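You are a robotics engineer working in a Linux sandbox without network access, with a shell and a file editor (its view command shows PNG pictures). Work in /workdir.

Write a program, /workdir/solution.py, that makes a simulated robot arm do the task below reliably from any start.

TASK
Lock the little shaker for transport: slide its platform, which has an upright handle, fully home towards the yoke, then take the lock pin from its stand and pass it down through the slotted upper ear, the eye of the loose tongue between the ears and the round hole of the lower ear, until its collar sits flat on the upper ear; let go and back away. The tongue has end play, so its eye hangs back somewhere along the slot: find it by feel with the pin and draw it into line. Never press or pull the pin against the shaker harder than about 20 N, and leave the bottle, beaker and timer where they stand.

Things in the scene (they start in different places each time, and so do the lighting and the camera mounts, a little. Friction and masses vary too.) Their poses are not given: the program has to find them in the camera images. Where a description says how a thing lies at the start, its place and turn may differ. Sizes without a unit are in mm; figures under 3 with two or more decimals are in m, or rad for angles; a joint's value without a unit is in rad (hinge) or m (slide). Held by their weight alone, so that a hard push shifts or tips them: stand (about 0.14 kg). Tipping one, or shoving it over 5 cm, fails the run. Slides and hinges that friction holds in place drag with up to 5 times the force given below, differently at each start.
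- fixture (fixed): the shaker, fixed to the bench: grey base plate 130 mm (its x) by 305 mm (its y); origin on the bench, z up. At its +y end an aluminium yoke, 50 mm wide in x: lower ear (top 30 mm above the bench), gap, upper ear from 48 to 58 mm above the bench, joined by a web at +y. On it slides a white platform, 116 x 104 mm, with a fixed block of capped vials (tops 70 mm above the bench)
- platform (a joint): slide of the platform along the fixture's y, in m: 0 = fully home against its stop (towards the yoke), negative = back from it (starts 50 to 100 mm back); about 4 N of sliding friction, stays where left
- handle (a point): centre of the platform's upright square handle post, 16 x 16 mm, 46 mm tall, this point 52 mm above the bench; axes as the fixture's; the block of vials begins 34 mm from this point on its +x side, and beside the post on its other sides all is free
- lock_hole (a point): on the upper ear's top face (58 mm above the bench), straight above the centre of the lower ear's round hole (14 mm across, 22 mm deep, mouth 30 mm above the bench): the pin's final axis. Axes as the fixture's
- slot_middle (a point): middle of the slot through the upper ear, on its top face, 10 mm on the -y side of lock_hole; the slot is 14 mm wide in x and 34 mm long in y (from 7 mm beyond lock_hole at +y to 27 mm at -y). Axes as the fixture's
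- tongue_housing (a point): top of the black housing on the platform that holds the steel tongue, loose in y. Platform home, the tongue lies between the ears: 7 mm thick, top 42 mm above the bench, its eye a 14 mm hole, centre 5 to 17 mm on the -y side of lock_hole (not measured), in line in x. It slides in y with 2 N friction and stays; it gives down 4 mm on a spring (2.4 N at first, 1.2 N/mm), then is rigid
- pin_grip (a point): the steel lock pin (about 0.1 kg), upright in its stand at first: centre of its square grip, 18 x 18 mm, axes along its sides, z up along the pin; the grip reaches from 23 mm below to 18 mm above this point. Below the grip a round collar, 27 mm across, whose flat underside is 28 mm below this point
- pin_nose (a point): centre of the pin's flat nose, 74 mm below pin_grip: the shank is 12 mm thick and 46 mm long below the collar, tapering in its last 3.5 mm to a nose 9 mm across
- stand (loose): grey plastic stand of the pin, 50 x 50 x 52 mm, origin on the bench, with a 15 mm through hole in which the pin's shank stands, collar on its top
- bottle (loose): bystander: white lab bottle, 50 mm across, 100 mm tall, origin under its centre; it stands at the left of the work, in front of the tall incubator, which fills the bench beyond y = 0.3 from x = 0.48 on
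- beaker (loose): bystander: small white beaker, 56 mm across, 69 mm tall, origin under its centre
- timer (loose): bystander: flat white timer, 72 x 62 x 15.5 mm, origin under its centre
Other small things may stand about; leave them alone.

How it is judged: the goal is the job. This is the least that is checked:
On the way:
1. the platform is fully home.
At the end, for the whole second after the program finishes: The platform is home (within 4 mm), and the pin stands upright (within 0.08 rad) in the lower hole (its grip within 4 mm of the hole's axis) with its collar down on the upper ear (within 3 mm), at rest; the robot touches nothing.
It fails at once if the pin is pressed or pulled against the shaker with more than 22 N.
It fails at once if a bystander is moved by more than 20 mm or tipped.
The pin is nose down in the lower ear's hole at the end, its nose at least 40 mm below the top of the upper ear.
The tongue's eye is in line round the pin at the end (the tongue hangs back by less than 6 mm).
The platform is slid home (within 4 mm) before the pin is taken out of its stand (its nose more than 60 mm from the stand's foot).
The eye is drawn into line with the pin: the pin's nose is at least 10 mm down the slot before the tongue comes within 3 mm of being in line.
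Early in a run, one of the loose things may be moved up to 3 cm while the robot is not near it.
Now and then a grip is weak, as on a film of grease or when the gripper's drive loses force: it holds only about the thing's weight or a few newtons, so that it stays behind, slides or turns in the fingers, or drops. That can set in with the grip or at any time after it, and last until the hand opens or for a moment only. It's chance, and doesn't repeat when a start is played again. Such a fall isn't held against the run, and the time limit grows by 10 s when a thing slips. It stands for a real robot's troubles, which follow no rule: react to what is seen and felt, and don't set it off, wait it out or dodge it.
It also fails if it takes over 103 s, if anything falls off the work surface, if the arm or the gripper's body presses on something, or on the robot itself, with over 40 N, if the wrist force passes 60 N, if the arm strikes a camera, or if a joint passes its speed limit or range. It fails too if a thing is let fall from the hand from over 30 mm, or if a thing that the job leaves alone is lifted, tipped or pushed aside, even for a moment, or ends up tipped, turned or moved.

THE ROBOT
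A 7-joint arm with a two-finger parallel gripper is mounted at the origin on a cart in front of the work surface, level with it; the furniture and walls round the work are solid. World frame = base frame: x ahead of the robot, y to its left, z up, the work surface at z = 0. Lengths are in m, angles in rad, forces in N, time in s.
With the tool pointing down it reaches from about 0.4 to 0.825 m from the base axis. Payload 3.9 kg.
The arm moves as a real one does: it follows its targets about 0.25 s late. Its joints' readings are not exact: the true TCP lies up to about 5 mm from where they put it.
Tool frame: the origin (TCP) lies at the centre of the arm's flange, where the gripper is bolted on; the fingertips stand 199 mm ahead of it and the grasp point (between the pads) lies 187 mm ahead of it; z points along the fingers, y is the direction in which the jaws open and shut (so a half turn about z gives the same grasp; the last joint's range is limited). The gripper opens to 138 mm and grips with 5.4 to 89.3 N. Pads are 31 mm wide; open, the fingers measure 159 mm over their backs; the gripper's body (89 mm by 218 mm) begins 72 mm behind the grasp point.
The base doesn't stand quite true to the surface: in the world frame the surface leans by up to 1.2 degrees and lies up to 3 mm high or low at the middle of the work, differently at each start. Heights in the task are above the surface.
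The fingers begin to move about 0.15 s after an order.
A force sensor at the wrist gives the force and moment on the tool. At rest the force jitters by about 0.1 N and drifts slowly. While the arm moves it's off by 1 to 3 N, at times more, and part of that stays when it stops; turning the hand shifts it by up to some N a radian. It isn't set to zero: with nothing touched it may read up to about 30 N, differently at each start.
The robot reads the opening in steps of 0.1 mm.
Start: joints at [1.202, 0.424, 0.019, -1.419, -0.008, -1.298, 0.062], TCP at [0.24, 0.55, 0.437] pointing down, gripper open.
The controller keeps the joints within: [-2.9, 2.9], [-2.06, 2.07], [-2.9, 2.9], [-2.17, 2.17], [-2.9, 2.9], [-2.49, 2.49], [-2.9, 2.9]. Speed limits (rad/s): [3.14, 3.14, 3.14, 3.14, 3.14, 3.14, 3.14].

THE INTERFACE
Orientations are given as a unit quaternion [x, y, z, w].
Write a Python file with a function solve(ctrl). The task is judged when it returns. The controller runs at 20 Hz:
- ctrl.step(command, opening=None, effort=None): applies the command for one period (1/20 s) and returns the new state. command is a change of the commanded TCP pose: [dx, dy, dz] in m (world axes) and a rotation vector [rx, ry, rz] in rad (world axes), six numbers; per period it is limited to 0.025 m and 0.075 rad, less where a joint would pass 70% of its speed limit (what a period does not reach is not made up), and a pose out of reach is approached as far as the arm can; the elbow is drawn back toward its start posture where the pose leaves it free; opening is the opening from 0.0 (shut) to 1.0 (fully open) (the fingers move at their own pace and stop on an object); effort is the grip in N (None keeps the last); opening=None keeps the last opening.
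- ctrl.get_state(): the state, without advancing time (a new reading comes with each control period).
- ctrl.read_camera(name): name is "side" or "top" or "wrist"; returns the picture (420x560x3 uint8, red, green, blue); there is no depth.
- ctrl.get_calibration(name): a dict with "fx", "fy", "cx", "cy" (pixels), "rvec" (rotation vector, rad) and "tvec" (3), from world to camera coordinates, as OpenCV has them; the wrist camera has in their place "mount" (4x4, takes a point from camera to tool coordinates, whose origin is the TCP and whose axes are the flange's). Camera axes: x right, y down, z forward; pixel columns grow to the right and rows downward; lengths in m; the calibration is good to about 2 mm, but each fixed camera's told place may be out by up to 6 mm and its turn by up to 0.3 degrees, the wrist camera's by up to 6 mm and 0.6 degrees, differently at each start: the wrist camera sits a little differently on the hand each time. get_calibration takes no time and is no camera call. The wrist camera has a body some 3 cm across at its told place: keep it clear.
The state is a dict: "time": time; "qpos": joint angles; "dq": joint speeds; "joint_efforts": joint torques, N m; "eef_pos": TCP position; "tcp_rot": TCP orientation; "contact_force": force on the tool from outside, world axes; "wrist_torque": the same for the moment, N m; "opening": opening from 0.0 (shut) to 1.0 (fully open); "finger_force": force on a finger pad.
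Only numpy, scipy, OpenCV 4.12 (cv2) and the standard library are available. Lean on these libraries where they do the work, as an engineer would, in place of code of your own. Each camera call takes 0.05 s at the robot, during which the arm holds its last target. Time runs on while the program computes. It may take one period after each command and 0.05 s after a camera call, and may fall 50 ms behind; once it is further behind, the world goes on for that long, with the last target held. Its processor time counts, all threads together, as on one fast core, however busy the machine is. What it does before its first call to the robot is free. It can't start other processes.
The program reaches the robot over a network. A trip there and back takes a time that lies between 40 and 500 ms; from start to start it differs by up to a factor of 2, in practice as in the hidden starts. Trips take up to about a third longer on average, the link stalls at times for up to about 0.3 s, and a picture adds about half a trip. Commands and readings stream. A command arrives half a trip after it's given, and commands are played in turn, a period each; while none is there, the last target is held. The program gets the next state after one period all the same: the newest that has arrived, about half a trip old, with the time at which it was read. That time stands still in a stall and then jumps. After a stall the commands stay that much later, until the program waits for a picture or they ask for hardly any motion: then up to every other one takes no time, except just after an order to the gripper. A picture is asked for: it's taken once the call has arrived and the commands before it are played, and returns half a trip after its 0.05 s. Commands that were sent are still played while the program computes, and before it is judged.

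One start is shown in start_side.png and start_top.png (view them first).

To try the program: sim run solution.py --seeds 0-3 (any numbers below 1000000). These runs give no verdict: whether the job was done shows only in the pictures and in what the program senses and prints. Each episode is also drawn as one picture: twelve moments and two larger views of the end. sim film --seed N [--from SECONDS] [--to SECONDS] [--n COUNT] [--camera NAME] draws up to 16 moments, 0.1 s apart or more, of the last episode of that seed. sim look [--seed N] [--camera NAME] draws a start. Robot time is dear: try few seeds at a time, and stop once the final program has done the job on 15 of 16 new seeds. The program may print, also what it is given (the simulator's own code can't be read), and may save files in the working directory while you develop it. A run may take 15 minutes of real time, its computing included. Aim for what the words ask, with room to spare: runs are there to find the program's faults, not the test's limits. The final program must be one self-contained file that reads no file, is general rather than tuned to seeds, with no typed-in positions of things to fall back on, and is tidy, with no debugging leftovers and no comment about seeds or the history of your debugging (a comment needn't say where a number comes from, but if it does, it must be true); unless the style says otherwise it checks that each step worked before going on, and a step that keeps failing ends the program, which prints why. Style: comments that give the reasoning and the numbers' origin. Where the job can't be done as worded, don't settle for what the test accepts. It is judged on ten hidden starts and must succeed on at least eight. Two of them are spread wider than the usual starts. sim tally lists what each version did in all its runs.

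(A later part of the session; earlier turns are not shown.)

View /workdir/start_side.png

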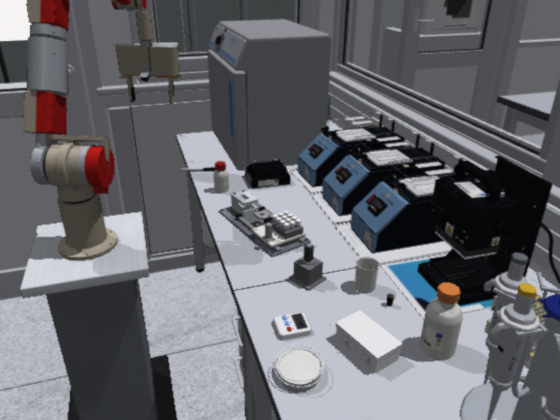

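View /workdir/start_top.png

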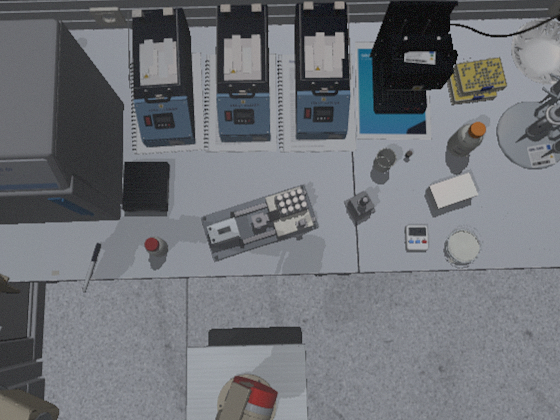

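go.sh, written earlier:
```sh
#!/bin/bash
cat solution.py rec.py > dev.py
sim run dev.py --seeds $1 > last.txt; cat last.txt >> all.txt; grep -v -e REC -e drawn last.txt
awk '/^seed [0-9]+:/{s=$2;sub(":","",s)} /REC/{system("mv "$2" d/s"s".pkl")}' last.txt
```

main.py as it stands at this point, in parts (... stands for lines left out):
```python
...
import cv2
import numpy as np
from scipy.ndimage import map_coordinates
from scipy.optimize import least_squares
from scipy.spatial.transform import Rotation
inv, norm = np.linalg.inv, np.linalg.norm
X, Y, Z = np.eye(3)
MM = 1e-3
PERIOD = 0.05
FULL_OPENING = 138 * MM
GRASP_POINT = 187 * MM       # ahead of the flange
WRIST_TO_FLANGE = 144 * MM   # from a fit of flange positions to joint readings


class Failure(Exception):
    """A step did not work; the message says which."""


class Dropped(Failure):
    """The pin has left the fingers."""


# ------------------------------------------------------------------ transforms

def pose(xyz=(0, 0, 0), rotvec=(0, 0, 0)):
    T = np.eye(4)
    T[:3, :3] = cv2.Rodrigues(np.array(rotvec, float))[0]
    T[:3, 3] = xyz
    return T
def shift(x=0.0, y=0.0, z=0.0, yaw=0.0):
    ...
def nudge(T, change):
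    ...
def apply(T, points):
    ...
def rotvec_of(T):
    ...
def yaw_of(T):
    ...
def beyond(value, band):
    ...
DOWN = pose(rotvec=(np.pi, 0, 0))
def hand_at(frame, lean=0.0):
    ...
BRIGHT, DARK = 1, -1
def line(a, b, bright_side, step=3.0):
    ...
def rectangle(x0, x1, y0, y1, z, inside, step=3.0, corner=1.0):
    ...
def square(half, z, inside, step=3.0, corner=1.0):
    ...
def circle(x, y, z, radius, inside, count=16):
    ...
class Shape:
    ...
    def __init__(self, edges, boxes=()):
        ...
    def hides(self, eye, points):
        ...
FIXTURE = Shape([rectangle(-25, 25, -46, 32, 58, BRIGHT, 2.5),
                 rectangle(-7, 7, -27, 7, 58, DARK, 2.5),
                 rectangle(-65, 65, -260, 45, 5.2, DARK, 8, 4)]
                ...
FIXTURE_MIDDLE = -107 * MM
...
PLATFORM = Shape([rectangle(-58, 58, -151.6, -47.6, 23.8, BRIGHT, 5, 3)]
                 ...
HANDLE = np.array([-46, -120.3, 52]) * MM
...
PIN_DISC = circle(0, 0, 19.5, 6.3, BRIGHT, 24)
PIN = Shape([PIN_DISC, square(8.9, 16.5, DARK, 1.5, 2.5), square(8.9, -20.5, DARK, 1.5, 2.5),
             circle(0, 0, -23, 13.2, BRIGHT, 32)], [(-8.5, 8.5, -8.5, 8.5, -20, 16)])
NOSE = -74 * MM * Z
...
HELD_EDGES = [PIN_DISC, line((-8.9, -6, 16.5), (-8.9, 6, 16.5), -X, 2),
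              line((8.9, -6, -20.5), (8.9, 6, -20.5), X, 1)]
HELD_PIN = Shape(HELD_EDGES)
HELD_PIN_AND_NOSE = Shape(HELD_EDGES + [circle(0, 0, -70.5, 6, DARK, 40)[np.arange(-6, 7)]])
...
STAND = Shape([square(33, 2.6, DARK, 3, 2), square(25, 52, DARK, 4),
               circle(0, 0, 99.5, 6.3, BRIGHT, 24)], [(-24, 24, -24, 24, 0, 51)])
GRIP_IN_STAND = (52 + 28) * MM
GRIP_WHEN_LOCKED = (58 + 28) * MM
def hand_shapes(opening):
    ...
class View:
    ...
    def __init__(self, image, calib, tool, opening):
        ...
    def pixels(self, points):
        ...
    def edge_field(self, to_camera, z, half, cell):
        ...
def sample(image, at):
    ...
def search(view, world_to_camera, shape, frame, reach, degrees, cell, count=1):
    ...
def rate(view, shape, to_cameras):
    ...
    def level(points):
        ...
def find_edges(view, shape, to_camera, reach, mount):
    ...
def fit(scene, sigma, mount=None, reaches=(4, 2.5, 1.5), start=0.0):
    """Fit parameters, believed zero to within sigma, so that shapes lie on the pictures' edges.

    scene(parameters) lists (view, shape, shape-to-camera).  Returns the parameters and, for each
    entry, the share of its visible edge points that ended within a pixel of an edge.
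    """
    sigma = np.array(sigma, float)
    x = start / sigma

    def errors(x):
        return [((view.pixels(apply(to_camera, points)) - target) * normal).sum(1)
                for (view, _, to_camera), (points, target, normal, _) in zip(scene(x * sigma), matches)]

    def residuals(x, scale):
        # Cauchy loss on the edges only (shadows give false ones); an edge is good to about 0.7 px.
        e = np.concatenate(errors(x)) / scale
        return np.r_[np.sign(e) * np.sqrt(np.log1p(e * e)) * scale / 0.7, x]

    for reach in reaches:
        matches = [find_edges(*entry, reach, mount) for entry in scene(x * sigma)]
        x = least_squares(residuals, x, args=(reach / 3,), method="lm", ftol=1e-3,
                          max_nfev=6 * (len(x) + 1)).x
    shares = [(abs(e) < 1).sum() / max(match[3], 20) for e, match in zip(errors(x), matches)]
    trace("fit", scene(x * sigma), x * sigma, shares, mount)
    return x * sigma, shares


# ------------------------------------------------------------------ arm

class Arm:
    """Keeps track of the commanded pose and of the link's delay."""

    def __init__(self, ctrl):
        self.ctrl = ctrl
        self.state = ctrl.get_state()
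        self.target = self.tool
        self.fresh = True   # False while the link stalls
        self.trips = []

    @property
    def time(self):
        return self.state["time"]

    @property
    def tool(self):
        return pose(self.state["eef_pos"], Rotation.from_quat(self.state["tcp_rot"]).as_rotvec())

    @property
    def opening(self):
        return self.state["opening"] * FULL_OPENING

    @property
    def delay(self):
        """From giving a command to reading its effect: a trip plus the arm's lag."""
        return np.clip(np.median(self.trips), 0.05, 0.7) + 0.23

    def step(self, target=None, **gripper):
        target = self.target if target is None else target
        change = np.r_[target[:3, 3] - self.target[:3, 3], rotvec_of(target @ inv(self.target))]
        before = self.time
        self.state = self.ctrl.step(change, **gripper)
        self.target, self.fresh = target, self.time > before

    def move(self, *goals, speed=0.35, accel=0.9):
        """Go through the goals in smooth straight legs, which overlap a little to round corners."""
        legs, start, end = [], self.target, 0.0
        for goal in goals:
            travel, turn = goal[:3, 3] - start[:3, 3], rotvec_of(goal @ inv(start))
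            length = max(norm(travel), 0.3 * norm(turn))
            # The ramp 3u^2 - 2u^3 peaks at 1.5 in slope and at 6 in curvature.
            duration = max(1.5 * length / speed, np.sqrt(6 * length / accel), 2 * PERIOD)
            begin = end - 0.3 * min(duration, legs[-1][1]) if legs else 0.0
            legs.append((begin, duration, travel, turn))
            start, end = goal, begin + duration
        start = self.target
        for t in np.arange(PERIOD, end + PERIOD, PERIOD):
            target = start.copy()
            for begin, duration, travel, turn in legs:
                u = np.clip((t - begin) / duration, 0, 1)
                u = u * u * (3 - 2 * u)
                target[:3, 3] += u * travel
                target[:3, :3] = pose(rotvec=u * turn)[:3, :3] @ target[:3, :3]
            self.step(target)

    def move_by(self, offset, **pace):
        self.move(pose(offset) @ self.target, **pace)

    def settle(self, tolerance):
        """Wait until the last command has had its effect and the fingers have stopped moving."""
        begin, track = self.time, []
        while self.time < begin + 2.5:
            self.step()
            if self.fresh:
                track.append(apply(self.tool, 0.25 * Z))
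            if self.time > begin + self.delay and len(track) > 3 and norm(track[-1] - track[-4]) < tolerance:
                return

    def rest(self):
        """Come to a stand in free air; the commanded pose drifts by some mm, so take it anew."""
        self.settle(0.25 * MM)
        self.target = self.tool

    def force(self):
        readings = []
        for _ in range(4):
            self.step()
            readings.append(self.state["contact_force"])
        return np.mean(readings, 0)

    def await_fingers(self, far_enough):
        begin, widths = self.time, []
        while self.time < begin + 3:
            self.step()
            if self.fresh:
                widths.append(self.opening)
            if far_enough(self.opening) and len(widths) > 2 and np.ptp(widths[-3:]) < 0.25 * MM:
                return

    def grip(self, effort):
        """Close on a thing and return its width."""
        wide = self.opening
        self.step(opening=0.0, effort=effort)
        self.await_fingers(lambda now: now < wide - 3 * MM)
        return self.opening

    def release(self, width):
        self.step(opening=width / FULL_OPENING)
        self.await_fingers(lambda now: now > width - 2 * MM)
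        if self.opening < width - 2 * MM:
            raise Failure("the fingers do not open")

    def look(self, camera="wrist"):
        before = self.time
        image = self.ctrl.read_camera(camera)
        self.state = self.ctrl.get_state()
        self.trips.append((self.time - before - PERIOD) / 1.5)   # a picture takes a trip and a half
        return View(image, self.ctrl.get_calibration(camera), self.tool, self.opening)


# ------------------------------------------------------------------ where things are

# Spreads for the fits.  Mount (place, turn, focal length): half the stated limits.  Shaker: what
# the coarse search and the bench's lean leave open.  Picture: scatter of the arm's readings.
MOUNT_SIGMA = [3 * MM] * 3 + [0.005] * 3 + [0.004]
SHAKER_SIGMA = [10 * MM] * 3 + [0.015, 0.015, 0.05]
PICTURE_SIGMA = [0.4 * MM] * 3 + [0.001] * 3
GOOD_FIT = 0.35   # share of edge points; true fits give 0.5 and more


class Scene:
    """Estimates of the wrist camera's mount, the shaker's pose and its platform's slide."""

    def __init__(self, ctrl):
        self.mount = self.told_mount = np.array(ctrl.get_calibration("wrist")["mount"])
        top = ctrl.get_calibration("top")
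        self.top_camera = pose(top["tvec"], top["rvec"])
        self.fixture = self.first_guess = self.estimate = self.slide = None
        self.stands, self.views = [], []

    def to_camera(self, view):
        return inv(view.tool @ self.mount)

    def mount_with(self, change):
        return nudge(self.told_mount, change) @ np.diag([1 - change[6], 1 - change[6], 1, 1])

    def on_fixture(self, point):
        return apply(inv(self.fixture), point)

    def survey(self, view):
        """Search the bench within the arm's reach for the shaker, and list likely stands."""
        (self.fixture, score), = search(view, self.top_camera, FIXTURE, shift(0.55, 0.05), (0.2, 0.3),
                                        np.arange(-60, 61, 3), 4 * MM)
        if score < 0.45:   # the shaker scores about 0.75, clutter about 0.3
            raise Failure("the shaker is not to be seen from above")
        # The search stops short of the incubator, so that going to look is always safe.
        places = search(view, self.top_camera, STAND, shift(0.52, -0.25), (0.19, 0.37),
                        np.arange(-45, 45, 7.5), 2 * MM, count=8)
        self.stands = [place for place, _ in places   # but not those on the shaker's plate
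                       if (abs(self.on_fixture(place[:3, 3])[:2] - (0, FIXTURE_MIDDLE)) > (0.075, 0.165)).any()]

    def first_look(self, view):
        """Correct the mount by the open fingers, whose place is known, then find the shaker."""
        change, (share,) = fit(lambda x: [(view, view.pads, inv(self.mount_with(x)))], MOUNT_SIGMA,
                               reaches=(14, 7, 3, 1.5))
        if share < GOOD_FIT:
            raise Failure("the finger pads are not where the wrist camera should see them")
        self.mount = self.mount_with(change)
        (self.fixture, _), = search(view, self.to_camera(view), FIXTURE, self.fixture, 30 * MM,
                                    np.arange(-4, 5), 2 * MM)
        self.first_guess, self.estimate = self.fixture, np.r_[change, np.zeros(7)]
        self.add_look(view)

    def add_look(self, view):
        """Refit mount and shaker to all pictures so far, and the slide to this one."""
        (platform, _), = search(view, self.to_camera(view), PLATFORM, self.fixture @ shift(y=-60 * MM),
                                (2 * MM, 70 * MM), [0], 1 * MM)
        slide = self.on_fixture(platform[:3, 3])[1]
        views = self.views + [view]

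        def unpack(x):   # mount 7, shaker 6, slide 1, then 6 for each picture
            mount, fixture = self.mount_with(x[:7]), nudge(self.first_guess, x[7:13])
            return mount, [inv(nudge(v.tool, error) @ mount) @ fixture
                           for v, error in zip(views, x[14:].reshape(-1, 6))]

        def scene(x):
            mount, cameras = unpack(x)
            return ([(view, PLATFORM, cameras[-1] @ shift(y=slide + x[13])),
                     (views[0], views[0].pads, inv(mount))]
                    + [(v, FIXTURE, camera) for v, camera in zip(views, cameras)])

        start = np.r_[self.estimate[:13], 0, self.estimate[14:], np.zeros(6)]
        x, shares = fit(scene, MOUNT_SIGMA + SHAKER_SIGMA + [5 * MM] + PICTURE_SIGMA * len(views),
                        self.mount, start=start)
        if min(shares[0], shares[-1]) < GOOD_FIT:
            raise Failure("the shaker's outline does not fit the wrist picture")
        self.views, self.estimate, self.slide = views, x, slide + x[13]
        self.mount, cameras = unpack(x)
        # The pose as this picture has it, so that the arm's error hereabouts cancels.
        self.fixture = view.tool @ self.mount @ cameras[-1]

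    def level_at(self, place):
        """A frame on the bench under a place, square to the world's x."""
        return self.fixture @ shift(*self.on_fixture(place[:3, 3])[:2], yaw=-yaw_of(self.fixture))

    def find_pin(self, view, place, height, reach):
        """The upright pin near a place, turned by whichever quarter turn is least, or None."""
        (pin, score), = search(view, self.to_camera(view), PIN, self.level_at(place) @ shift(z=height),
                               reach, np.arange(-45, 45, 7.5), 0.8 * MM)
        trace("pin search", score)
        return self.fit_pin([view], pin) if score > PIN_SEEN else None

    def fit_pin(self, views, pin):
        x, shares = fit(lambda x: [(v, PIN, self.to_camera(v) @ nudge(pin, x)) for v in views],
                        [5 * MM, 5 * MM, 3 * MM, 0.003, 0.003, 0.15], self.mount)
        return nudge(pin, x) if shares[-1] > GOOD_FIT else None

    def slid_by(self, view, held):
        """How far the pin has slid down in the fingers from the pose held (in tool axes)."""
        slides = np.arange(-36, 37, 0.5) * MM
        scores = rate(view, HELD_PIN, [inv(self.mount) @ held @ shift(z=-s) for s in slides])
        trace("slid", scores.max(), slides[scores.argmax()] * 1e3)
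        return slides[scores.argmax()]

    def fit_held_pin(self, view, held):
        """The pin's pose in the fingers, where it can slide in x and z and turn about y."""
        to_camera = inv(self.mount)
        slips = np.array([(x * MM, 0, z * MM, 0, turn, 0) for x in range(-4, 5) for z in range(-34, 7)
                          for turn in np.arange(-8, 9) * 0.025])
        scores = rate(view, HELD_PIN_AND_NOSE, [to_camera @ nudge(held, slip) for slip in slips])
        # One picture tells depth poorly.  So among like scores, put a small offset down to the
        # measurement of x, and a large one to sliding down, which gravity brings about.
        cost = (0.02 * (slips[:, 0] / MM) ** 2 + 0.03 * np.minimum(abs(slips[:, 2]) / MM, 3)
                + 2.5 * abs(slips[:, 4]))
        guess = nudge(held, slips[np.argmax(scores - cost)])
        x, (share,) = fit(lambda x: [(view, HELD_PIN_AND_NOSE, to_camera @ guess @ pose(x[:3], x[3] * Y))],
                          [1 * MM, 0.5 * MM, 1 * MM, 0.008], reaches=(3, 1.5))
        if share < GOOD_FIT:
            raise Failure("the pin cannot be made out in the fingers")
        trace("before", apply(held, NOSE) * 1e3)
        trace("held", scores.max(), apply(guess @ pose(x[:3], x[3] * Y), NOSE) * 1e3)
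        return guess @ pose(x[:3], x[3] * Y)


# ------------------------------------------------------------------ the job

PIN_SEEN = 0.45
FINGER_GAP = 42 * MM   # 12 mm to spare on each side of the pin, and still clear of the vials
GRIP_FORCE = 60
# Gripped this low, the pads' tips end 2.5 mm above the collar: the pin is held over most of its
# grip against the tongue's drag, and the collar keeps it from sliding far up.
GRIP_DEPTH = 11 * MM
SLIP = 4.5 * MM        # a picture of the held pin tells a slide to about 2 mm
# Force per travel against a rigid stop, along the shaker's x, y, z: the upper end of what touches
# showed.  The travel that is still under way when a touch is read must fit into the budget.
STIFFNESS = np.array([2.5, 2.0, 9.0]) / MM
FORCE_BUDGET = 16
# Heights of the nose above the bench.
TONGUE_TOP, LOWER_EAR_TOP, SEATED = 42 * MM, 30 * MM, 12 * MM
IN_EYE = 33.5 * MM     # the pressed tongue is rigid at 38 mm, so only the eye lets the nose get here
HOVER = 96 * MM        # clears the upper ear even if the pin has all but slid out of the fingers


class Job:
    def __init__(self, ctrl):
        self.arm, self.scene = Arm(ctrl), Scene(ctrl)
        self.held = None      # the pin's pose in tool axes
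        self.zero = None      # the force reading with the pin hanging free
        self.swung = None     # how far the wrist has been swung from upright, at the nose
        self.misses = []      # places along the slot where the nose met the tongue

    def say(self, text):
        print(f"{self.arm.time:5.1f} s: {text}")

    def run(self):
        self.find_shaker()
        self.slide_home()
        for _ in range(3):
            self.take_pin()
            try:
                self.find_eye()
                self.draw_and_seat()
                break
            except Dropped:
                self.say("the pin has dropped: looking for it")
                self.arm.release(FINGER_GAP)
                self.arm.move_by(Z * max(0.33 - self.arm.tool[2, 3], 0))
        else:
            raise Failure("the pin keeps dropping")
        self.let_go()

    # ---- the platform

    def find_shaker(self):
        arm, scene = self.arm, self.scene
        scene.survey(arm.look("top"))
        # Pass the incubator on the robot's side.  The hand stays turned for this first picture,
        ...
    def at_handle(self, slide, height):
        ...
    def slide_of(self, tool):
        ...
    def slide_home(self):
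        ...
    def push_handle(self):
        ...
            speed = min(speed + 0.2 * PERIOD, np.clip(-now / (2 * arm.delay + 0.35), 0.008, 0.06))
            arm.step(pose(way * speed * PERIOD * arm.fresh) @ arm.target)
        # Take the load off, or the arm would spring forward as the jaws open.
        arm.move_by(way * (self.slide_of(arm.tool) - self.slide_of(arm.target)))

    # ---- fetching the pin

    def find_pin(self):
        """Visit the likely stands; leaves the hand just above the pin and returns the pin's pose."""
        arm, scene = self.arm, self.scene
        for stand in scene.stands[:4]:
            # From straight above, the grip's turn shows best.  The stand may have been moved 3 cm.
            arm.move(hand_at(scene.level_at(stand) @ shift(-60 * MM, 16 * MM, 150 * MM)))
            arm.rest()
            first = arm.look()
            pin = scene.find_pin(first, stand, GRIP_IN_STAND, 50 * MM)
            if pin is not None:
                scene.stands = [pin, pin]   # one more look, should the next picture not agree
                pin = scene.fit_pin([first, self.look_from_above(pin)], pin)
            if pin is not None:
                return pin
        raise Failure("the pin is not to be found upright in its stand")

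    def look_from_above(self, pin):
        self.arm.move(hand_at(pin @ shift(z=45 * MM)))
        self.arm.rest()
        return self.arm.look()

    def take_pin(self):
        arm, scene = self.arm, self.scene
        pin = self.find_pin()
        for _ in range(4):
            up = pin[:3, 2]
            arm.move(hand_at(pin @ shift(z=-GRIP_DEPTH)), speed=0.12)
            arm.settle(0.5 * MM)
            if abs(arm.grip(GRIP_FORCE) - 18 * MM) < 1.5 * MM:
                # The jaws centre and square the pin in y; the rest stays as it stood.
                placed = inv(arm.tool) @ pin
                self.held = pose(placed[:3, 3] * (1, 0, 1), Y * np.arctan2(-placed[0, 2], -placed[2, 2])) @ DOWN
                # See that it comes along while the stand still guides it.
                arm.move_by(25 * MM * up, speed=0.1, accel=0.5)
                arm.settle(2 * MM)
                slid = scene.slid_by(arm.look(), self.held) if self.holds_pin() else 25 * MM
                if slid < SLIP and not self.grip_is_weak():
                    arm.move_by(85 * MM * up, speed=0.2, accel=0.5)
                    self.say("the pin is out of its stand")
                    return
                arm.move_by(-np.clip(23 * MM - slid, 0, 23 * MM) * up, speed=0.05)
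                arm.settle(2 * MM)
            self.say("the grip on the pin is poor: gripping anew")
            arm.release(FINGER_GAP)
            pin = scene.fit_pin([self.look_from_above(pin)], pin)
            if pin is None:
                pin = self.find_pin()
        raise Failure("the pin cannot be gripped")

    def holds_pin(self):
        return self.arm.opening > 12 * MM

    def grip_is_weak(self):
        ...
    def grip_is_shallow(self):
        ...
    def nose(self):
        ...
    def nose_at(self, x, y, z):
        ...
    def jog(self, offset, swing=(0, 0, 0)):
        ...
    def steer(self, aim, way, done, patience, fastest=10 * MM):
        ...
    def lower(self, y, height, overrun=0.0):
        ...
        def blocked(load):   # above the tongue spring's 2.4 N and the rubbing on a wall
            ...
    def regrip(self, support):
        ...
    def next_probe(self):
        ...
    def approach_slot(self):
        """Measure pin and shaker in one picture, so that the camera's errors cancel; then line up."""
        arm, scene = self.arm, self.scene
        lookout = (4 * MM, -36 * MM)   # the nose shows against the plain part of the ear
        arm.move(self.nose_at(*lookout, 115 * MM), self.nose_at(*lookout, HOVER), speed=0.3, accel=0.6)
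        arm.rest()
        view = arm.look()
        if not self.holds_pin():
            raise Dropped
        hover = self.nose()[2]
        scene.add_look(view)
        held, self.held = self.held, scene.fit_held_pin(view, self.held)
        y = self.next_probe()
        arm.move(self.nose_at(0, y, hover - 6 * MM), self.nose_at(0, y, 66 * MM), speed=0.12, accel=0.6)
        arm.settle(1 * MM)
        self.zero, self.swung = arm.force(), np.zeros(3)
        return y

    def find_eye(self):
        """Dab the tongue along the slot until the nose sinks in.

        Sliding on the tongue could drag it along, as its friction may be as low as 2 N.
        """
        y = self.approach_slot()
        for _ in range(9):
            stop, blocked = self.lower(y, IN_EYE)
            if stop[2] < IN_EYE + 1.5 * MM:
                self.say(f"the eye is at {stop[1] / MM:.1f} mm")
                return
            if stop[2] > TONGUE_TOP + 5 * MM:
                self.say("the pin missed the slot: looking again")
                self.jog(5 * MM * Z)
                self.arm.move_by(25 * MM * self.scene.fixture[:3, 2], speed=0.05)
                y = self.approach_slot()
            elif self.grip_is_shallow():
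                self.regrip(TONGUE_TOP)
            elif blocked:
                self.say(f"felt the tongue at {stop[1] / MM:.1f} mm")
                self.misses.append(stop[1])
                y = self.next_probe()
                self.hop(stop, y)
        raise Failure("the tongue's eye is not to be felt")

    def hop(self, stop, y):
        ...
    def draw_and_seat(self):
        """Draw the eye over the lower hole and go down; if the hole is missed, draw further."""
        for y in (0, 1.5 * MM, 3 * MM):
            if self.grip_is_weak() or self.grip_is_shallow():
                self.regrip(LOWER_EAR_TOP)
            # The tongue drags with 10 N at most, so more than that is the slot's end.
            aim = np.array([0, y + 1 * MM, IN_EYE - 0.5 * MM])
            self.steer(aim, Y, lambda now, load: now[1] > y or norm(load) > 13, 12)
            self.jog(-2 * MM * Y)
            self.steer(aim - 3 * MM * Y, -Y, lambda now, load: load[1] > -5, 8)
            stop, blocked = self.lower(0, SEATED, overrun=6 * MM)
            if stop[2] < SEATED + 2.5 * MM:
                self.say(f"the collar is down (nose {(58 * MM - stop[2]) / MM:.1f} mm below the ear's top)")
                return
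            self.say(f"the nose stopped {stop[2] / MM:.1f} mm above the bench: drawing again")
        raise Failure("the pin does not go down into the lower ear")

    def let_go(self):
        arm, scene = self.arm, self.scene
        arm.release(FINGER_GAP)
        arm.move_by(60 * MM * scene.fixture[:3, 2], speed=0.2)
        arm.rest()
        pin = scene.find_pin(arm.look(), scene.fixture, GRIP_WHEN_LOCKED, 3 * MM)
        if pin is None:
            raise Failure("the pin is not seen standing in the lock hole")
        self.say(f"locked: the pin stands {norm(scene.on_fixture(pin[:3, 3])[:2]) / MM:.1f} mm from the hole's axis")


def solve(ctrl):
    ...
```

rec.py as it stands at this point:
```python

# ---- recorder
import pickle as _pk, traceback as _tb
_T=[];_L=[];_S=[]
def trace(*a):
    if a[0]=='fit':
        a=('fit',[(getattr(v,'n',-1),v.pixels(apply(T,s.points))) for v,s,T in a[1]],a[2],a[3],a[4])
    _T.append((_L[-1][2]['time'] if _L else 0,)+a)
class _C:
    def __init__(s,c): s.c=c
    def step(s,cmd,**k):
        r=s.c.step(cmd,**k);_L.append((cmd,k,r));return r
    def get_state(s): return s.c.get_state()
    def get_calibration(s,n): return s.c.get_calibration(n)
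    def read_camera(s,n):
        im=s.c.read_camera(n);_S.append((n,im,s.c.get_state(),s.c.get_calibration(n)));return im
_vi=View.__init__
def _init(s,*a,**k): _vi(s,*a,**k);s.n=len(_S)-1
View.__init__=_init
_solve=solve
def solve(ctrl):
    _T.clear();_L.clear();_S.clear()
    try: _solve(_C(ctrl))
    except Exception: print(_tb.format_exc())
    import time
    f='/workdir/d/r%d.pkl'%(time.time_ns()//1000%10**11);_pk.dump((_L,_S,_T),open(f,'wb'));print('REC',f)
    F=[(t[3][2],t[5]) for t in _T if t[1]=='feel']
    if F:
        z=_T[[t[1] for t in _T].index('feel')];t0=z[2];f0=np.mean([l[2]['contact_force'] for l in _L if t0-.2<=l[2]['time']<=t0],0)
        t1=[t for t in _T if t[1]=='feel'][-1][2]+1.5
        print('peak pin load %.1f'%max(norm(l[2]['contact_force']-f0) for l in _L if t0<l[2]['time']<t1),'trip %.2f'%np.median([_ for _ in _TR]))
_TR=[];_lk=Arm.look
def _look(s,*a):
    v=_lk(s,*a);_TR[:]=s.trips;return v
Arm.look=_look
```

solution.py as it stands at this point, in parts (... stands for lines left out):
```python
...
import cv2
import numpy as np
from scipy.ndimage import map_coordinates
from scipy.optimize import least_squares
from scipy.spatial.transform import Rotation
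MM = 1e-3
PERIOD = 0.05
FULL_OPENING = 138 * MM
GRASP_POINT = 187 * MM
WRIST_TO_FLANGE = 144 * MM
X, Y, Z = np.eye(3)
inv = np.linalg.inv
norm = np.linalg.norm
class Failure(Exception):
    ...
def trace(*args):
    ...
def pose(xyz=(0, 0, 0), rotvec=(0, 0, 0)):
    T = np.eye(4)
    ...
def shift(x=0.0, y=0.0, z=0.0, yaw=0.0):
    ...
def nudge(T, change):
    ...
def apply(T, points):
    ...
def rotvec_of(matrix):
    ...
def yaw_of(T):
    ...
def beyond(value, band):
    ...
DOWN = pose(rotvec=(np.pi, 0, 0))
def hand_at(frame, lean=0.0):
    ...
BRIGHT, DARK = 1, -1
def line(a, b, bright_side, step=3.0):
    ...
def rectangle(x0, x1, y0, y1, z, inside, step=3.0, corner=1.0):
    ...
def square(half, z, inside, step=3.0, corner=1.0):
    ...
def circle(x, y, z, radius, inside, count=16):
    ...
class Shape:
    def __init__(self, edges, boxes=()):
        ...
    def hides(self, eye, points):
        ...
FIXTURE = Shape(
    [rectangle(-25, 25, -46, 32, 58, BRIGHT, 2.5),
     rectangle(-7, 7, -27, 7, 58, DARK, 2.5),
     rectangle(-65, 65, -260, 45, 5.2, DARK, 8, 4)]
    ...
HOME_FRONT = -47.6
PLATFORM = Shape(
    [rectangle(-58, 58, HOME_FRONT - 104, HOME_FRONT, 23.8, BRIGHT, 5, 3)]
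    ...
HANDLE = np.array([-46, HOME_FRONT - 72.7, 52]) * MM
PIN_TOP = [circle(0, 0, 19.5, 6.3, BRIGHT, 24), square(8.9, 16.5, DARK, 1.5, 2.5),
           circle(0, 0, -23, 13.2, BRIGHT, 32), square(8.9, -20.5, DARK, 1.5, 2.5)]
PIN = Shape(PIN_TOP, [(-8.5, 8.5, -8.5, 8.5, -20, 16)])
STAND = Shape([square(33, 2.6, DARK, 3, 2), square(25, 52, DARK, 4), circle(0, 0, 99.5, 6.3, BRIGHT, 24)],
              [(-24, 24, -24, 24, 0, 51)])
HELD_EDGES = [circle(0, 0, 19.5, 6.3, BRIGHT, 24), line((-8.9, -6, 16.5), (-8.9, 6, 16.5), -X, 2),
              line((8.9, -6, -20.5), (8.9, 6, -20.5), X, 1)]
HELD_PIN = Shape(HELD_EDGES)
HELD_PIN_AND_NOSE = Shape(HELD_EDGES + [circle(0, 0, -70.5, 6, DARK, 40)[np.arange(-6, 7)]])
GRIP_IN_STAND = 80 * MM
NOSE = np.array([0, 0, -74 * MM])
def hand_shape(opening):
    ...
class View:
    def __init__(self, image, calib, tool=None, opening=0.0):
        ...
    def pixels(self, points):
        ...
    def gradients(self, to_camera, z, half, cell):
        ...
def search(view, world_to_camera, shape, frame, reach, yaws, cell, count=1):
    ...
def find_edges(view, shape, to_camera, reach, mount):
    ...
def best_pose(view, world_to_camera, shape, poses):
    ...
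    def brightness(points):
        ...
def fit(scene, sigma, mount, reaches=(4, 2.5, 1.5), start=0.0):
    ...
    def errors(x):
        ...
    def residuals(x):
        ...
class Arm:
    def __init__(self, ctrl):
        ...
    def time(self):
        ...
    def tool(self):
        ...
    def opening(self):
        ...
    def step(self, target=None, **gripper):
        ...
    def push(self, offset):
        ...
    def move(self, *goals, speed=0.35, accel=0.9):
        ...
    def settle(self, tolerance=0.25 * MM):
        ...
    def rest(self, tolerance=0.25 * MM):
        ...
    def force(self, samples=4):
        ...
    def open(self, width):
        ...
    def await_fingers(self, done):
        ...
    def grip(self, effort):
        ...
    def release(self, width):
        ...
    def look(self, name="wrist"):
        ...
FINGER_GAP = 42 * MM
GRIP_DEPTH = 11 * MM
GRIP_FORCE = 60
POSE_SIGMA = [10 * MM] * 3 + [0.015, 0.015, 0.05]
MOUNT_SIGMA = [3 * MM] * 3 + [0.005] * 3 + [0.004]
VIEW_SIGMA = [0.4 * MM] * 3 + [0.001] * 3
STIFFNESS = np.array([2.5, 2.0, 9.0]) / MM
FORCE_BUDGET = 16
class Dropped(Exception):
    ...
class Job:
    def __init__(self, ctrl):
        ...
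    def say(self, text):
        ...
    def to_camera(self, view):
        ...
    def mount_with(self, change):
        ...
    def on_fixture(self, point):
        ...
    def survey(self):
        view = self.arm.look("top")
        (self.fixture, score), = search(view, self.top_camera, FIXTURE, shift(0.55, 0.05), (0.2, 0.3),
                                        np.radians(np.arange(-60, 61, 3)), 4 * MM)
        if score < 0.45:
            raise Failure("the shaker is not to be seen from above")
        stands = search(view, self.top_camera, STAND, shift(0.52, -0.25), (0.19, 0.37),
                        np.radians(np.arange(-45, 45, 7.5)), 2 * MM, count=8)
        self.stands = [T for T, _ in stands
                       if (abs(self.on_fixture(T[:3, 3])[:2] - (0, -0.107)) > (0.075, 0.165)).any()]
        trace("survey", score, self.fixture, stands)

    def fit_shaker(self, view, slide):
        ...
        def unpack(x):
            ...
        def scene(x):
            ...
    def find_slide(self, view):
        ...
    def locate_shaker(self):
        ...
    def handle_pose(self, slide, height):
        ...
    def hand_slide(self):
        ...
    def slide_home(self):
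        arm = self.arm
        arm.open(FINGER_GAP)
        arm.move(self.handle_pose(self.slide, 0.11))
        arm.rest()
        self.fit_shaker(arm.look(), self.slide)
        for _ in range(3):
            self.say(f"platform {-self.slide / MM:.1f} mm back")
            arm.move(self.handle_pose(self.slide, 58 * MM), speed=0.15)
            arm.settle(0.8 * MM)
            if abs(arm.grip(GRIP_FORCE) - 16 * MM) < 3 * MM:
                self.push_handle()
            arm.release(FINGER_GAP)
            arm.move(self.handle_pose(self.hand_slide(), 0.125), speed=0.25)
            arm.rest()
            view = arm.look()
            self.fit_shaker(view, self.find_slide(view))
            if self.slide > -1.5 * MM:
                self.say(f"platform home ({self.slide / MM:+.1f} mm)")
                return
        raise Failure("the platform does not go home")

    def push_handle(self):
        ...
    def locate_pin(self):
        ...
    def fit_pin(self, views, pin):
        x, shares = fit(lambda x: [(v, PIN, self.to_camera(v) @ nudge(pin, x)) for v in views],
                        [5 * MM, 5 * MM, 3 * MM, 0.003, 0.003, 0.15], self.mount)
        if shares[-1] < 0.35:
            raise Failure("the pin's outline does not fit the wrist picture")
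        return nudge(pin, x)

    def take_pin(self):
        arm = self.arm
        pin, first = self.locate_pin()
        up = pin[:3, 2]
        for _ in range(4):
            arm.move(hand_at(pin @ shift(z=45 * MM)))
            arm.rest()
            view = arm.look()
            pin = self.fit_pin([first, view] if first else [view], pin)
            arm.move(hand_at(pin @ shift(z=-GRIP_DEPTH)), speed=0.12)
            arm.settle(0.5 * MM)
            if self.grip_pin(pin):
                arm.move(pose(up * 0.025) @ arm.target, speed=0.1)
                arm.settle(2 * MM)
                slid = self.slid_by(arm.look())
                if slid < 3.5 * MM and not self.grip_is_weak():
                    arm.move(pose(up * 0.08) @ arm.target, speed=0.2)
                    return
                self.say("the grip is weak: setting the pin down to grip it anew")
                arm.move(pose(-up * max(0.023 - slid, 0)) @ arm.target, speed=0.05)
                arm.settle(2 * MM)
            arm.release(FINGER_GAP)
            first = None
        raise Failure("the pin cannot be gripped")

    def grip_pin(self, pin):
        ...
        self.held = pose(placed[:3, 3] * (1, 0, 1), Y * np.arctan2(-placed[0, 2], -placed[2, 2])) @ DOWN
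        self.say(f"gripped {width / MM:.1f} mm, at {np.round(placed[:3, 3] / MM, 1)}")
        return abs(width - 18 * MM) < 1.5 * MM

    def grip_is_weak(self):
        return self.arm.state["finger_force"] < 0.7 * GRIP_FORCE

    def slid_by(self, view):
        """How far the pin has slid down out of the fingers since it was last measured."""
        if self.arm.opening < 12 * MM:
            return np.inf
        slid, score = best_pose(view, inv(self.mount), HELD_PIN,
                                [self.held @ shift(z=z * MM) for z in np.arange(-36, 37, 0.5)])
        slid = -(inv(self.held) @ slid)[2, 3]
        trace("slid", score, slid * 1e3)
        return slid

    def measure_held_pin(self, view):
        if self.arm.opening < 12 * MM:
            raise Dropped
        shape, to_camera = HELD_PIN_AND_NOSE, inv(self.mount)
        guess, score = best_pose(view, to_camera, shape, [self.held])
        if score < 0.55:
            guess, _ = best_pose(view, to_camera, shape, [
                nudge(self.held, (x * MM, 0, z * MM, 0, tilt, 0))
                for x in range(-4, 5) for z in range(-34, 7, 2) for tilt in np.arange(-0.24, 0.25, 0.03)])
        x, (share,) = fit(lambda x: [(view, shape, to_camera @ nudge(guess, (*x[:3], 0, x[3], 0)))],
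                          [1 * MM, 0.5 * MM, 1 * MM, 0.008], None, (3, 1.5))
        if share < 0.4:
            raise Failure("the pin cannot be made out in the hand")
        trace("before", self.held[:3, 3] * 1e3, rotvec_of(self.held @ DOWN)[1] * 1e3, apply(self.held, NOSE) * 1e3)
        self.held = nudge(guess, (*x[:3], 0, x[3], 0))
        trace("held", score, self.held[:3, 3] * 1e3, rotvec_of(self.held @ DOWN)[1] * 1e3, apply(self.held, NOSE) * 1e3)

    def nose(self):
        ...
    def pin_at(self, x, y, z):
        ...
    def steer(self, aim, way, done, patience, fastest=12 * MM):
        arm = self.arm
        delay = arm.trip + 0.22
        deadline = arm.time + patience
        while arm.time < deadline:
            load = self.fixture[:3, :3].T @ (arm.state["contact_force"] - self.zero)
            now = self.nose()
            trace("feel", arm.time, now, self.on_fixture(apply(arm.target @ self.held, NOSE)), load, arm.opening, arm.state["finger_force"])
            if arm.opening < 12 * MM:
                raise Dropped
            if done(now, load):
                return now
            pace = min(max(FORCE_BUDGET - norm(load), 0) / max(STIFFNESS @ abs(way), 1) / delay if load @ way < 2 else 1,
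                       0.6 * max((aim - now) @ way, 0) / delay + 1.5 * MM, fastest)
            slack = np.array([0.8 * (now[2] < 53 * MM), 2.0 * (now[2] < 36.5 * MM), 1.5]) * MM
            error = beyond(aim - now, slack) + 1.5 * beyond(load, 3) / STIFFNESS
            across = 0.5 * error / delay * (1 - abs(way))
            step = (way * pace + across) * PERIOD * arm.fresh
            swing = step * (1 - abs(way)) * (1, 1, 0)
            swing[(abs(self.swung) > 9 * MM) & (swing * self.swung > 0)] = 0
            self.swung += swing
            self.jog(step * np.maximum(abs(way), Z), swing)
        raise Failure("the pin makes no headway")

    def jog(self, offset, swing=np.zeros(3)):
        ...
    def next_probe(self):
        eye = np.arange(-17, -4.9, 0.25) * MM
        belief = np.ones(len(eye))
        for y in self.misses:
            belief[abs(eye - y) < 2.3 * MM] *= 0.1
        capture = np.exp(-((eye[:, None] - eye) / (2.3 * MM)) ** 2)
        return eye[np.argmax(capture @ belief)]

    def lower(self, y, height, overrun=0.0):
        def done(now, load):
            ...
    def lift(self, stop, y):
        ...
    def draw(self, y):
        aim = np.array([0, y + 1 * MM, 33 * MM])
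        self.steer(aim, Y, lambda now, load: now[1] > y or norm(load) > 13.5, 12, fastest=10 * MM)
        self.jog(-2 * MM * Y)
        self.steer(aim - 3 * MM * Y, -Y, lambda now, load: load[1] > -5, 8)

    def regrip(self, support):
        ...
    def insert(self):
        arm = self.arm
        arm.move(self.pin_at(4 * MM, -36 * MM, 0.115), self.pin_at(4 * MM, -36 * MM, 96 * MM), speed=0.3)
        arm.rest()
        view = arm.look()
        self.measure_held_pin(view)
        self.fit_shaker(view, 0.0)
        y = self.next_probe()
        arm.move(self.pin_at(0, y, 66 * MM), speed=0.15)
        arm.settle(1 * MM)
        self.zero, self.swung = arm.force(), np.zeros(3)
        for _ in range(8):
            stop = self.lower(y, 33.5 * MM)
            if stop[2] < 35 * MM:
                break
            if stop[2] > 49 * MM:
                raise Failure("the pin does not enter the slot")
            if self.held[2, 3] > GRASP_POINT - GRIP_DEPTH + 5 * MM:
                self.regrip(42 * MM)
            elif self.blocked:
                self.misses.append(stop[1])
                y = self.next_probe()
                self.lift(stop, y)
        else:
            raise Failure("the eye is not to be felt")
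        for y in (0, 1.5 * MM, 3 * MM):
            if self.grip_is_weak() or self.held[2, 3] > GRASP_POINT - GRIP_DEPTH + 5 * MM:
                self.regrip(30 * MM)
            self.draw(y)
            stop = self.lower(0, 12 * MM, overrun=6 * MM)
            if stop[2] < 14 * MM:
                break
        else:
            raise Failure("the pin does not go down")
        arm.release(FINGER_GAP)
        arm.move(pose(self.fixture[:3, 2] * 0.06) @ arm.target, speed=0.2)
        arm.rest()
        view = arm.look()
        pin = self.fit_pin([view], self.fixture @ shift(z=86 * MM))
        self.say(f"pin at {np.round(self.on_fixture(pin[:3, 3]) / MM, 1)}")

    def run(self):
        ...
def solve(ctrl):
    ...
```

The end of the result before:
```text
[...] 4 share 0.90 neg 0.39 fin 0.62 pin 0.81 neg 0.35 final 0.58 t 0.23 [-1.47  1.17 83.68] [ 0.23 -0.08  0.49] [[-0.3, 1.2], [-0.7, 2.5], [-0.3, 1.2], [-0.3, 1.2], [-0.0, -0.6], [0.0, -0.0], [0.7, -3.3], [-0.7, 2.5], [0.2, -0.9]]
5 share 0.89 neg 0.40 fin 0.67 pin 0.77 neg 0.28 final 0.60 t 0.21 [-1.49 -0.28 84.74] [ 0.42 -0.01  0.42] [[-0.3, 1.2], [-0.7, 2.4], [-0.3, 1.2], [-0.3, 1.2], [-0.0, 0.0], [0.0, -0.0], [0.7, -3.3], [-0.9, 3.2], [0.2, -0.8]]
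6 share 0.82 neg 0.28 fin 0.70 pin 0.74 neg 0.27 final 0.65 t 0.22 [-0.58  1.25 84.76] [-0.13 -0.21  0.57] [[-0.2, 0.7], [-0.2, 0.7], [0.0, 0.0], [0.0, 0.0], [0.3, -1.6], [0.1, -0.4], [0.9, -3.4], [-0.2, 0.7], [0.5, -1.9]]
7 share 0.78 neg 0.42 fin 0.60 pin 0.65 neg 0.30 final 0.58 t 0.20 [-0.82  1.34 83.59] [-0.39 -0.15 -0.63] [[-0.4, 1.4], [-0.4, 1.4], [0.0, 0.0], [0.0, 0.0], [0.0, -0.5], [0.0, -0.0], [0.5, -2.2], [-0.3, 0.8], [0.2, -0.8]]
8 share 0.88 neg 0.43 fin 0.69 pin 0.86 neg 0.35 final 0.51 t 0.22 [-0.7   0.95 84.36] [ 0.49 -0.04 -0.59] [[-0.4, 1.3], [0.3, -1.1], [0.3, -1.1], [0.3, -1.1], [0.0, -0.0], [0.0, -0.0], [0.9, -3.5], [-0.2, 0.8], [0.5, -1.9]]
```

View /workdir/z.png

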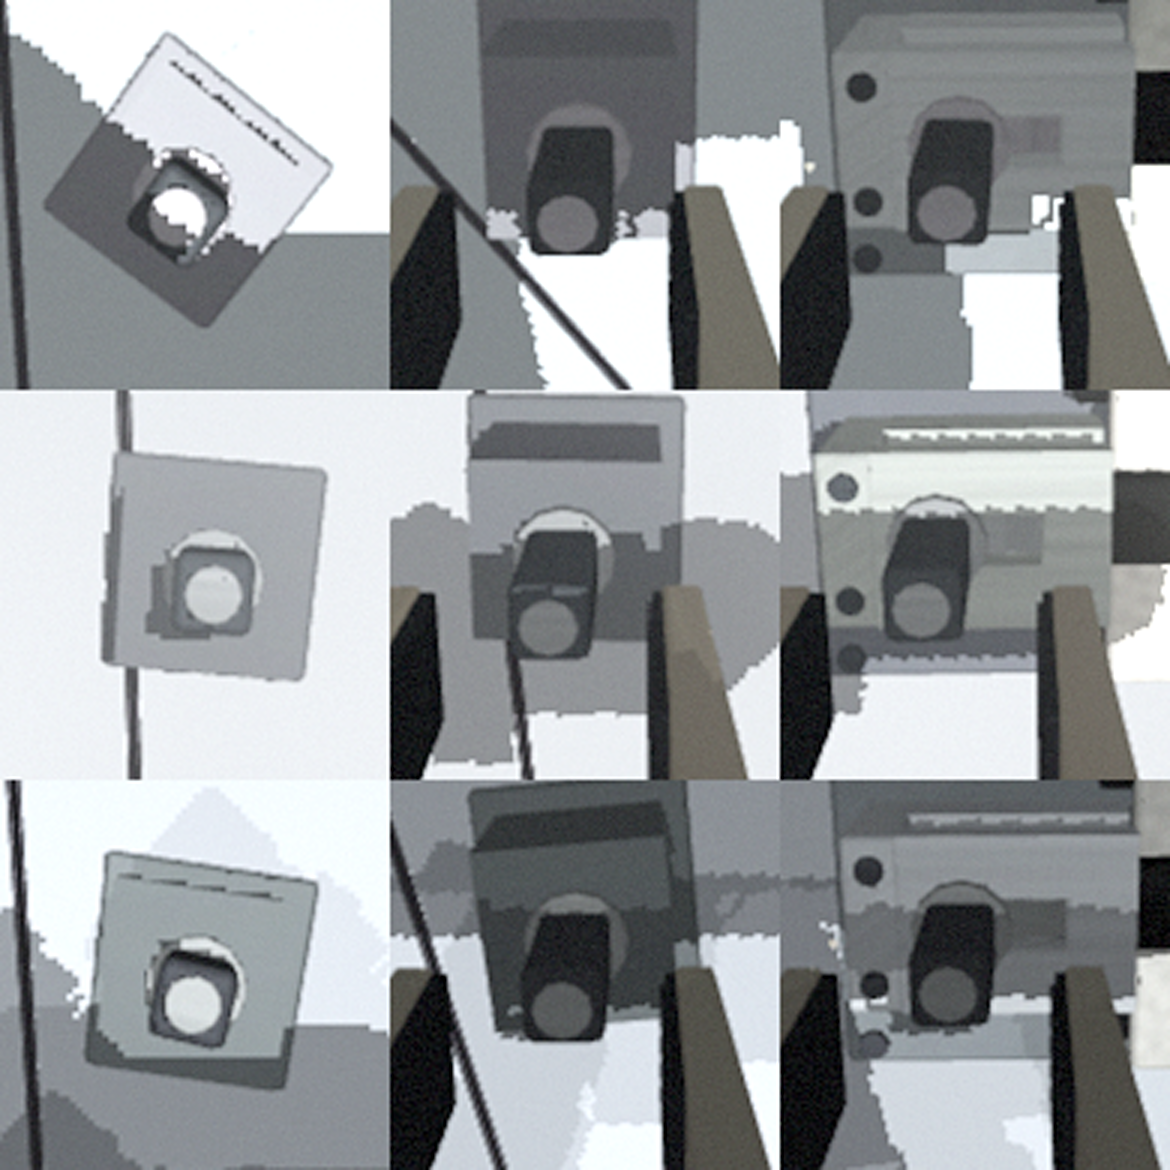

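```bash
cd /workdir; python3 - <<'E'
import re
s=open('main.py').read()
s=re.sub(r'\n *trace\(.*','',s)
i=s.index("    def find_pin(self, view, place");j=s.index("    def slid_by")
s=s[:i]+'''    def find_pin(self, views, guess, reach, degrees):
        """The upright pin, searched for near a guess in the last view and fitted to all; or None."""
        (pin, score), = search(views[-1], self.to_camera(views[-1]), PIN, guess, reach, degrees, 0.8 * MM)
        x, shares = fit(lambda x: [(v, PIN, self.to_camera(v) @ nudge(pin, x)) for v in views],
                        [5 * MM, 5 * MM, 3 * MM, 0.003, 0.003, 0.15], self.mount)
        # The pin scores 0.45 and more even with a shadow's edge across it, clutter up to 0.35.
        return nudge(pin, x) if score > 0.37 and shares[-1] > GOOD_FIT else None

'''+s[j:]
s=s.replace("PIN_SEEN = 0.45\n","")
s=s.replace("GOOD_FIT = 0.35 ","QUARTER_TURN = np.arange(-45, 45, 7.5)   # degrees; enough for a square thing\nGOOD_FIT = 0.35 ")
s=s.replace('''(0.19, 0.37),
                        np.arange(-45, 45, 7.5), 2 * MM''','''(0.19, 0.37),
                        QUARTER_TURN, 2 * MM''')
i=s.index("    def find_pin(self):");j=s.index("    def take_pin")
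s=s[:i]+'''    def find_pin(self):
        """Visit the likely stands; leaves the hand just above the pin and returns the pin's pose."""
        arm, scene = self.arm, self.scene
        # From 60 mm back the camera is about over the pin, where the grip's turn shows best.
        # The second round stands elsewhere, so that the hand's shadow falls differently.
        for back in (60 * MM, 10 * MM):
            for stand in scene.stands[:3]:
                level = scene.level_at(stand)
                arm.move(hand_at(level @ shift(-back, 16 * MM, 150 * MM)))
                arm.rest()
                first = arm.look()
                # The reach covers the top camera's error and a stand that was moved by 3 cm.
                pin = scene.find_pin([first], level @ shift(z=GRIP_IN_STAND), 50 * MM, QUARTER_TURN)
                if pin is not None:
                    pin = self.look_closer(pin, [first])
                if pin is not None:
                    scene.stands = [pin]
                    return pin
        raise Failure("the pin is not to be found upright in its stand")

    def look_closer(self, pin, views):
        """Confirm and refine the pin's pose from just above the place of the grip."""
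        self.arm.move(hand_at(pin @ shift(z=45 * MM)))
        self.arm.rest()
        return self.scene.find_pin(views + [self.arm.look()], pin, 6 * MM, np.arange(-20, 21, 5))

'''+s[j:]
s=s.replace("pin = scene.fit_pin([self.look_from_above(pin)], pin)","pin = self.look_closer(pin, [])")
s=s.replace("pin = scene.find_pin(arm.look(), scene.fixture, GRIP_WHEN_LOCKED, 3 * MM)","pin = scene.find_pin([arm.look()], scene.fixture @ shift(z=GRIP_WHEN_LOCKED), 3 * MM, QUARTER_TURN)")
i=s.index("        for _ in range(3):\n            self.take_pin()");j=s.index("    # ---- the platform")
s=s[:i]+'''        for _ in range(4):
            if not self.holds_pin():
                self.take_pin()
            try:
                self.find_eye()
                self.draw_and_seat()
                break
            except Failure as failure:
                self.say(f"{failure}: trying again")
                self.withdraw()
        else:
            raise Failure("the pin cannot be put in")
        self.let_go()

'''+s[j:]
s=s.replace('''class Dropped(Failure):
    """The pin has left the fingers."""


''','')
s=s.replace("raise Dropped",'raise Failure("the pin has left the fingers")')
s=s.replace("        return self.arm.opening > 12 * MM\n","        return self.held is not None and self.arm.opening > 12 * MM\n")
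s=s.replace('''                self.say("the pin missed the slot: looking again")
                self.jog(5 * MM * Z)
                self.arm.move_by(25 * MM * self.scene.fixture[:3, 2], speed=0.05)
                y = self.approach_slot()
            elif self.grip''','''                raise Failure("the pin missed the slot")
            if self.grip''')
s=s.replace('''    def let_go(self):''','''    def withdraw(self):
        """Get the hand clear of the shaker, with the pin if it still has it."""
        arm = self.arm
        if self.holds_pin() and self.nose()[2] < 62 * MM:
            self.steer(np.r_[0, self.nose()[1], 70 * MM], Z, lambda now, load: now[2] > 62 * MM, 25)
        if not self.holds_pin():
            self.held = None
            arm.release(FINGER_GAP)
        arm.move_by(Z * max(0.35 - arm.tool[2, 3], 0), speed=0.15, accel=0.5)

    def let_go(self):''')
s=s.replace("        self.misses = []      # places along the slot where the nose met the tongue\n","        self.misses = []      # places along the slot where the nose met the tongue\n        self.drawn = False    # whether the eye may have been drawn already\n")
s=s.replace('''        eye = np.arange(-17, -4.9, 0.25) * MM
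        belief = np.ones(len(eye))
''','''        eye = np.arange(-17, 0.1, 0.25) * MM
        belief = np.where(eye < -4.9 * MM, 1.0, 2.0 * self.drawn)
''').replace("        return eye[np.argmax(capture @ belief)]","        # Of like chances take the one nearest the middle of the end play.\n        return eye[np.argmax(capture @ belief - 1e-3 * abs(eye / MM + 11))]")
s=s.replace("            self.steer(aim, Y, lambda","            self.drawn = True\n            self.steer(aim, Y, lambda")
s=s.replace("            stop, blocked = self.lower(0, SEATED, overrun=6 * MM)\n            if stop[2] < SEATED + 2.5 * MM:\n","            stop, _ = self.lower(0, SEATED, overrun=6 * MM)\n            if stop[2] < SEATED + 5 * MM:   # this deep, only the collar can stop it\n")
s=s.replace("        held, self.held = self.held, scene.fit_held_pin(view, self.held)","        self.held = scene.fit_held_pin(view, self.held)")
s=s.replace("        hover = self.nose()[2]\n","").replace("        y = self.next_probe()\n        arm.move(self.nose_at(0, y, hover - 6 * MM), self.nose_at(0, y, 66 * MM)","        y = self.next_probe()\n        arm.move(self.nose_at(0, y, max(self.nose()[2] - 6 * MM, 66 * MM)), self.nose_at(0, y, 66 * MM)")
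open('solution.py','w').write(s)
E
cat > rec.py <<'E'

# ---- recorder
import pickle as _pk, traceback as _tb
_T=[];_L=[];_S=[];_J=[]
def _now(): return _L[-1][2]['time'] if _L else 0
_fit=fit
def fit(scene,*a,**k):
    x,sh=_fit(scene,*a,**k);_T.append((_now(),'fit',[(v.n,v.pixels(apply(T,s.points))) for v,s,T in scene(x)],x,sh));return x,sh
_search=search
def search(*a,**k):
    r=_search(*a,**k);_T.append((_now(),'search',[round(x[1],2) for x in r]));return r
_jog=Job.jog
def _jg(s,*a):
    _J[:]=[s];arm=s.arm
    _T.append((_now(),'feel',arm.time,s.nose(),s.scene.on_fixture(apply(arm.target@s.held,NOSE)),s.scene.fixture[:3,:3].T@(arm.state['contact_force']-s.zero),arm.opening,arm.state['finger_force']));_jog(s,*a)
Job.jog=_jg
_sb=Scene.slid_by
def _sl(s,*a):
    r=_sb(s,*a);_T.append((_now(),'slid',0,r*1e3));return r
Scene.slid_by=_sl
_fh=Scene.fit_held_pin
def _f(s,v,h):
    r=_fh(s,v,h);_T.append((_now(),'before',apply(h,NOSE)*1e3));_T.append((_now(),'held',rotvec_of(r@DOWN)[1],apply(r,NOSE)*1e3));return r
Scene.fit_held_pin=_f
class _C:
    def __init__(s,c): s.c=c
    def step(s,cmd,**k):
        r=s.c.step(cmd,**k);_L.append((cmd,k,r));return r
    def get_state(s): return s.c.get_state()
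    def get_calibration(s,n): return s.c.get_calibration(n)
    def read_camera(s,n):
        im=s.c.read_camera(n);_S.append((n,im,s.c.get_state(),s.c.get_calibration(n)));return im
_vi=View.__init__
def _init(s,*a,**k): _vi(s,*a,**k);s.n=len(_S)-1
View.__init__=_init
_solve=solve
def solve(ctrl):
    _T.clear();_L.clear();_S.clear();_J.clear()
    try: _solve(_C(ctrl))
    except Exception: print(_tb.format_exc())
    import time
    f='/workdir/d/r%d.pkl'%(time.time_ns()//1000%10**11);_pk.dump((_L,_S,_T),open(f,'wb'));print('REC',f)
    F=[t[2] for t in _T if t[1]=='feel']
    if F: print('peak pin load %.1f delay %.2f'%(max(norm(l[2]['contact_force']-_J[0].zero) for l in _L if F[0]<l[2]['time']<F[-1]+1.5),_J[0].arm.delay))
E
cat > inj1.py <<'E'

# fault injection: forced lean at the handle, first lift flagged weak, pin gripped 16 mm shallow
_ah=Job.at_handle
Job.at_handle=lambda s,sl,h: hand_at(s.scene.fixture@shift(HANDLE[0],HANDLE[1]+sl,h),lean=0.25)
_n=[0];_w=Job.grip_is_weak
def _weak(s):
    _n[0]+=1;return _n[0] in (1,3) or _w(s)
Job.grip_is_weak=_weak
_tp=Job.take_pin
def _take(s):
    global GRIP_DEPTH
    GRIP_DEPTH=-5*MM;_tp(s);GRIP_DEPTH=11*MM;s.held[2,3]-=16*MM
Job.take_pin=_take
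E
cat > inj2.py <<'E'

# fault injection: first approach 5 mm off in x; first seating reported as failed after the draw
_n=[0];_fh2=Scene.fit_held_pin
def _f2(s,v,h):
    _n[0]+=1;r=_fh2(s,v,h);return shift(x=5*MM)@r if _n[0]==1 else r
Scene.fit_held_pin=_f2
_m=[0];_lw=Job.lower
def _l2(s,y,h,overrun=0.):
    if overrun and not _m[0]: _m[0]=1;raise Failure('injected')
    return _lw(s,y,h,overrun)
Job.lower=_l2
E
sed -i 's/cat solution.py rec.py >/cat solution.py rec.py $2 >/' go.sh; ./go.sh 11 inj1.py; ./go.sh 9 inj2.py
```

```text
seed 11: ran (74.83 s, 1.29 s of it while the program computed)
  peaks (forces smoothed over 0.04 s; joint_speed as a share of its limit): {'wrist_N': 27.6, 'joint_speed': 0.25}
  printed:
      9.3 s: the platform is 81.8 mm back
     18.5 s: the platform is home (+0.4 mm)
     28.0 s: the grip on the pin is poor: gripping anew
     34.0 s: the grip on the pin is poor: gripping anew
     40.8 s: the pin is out of its stand
     56.0 s: the eye is at -10.6 mm
     56.0 s: the grip is weak or has slipped: gripping anew
     70.8 s: the collar is down (nose 46.0 mm below the ear's top)
     73.4 s: locked: the pin stands 1.4 mm from the hole's axis
    peak pin load 9.6 delay 0.40
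1 run
seed 9: stopped at 103.01 s: out of time (103.01 s, 2.4 s of it while the program computed)
  peaks (forces smoothed over 0.04 s; joint_speed as a share of its limit): {'wrist_N': 21.45, 'joint_speed': 0.2}
  printed:
      7.8 s: the platform is 55.9 mm back
     15.9 s: the platform is home (+0.1 mm)
     27.9 s: the pin is out of its stand
     36.7 s: the pin has slid -10 mm in the fingers
     36.7 s: the pin missed the slot: trying again
     46.5 s: the pin missed the slot: trying again
     60.1 s: the pin missed the slot: trying again
     73.3 s: felt the tongue at -9.5 mm
     78.7 s: felt the tongue at -10.9 mm
     86.0 s: felt the tongue at -13.5 mm
     95.8 s: felt the tongue at -5.6 mm
1 run
```

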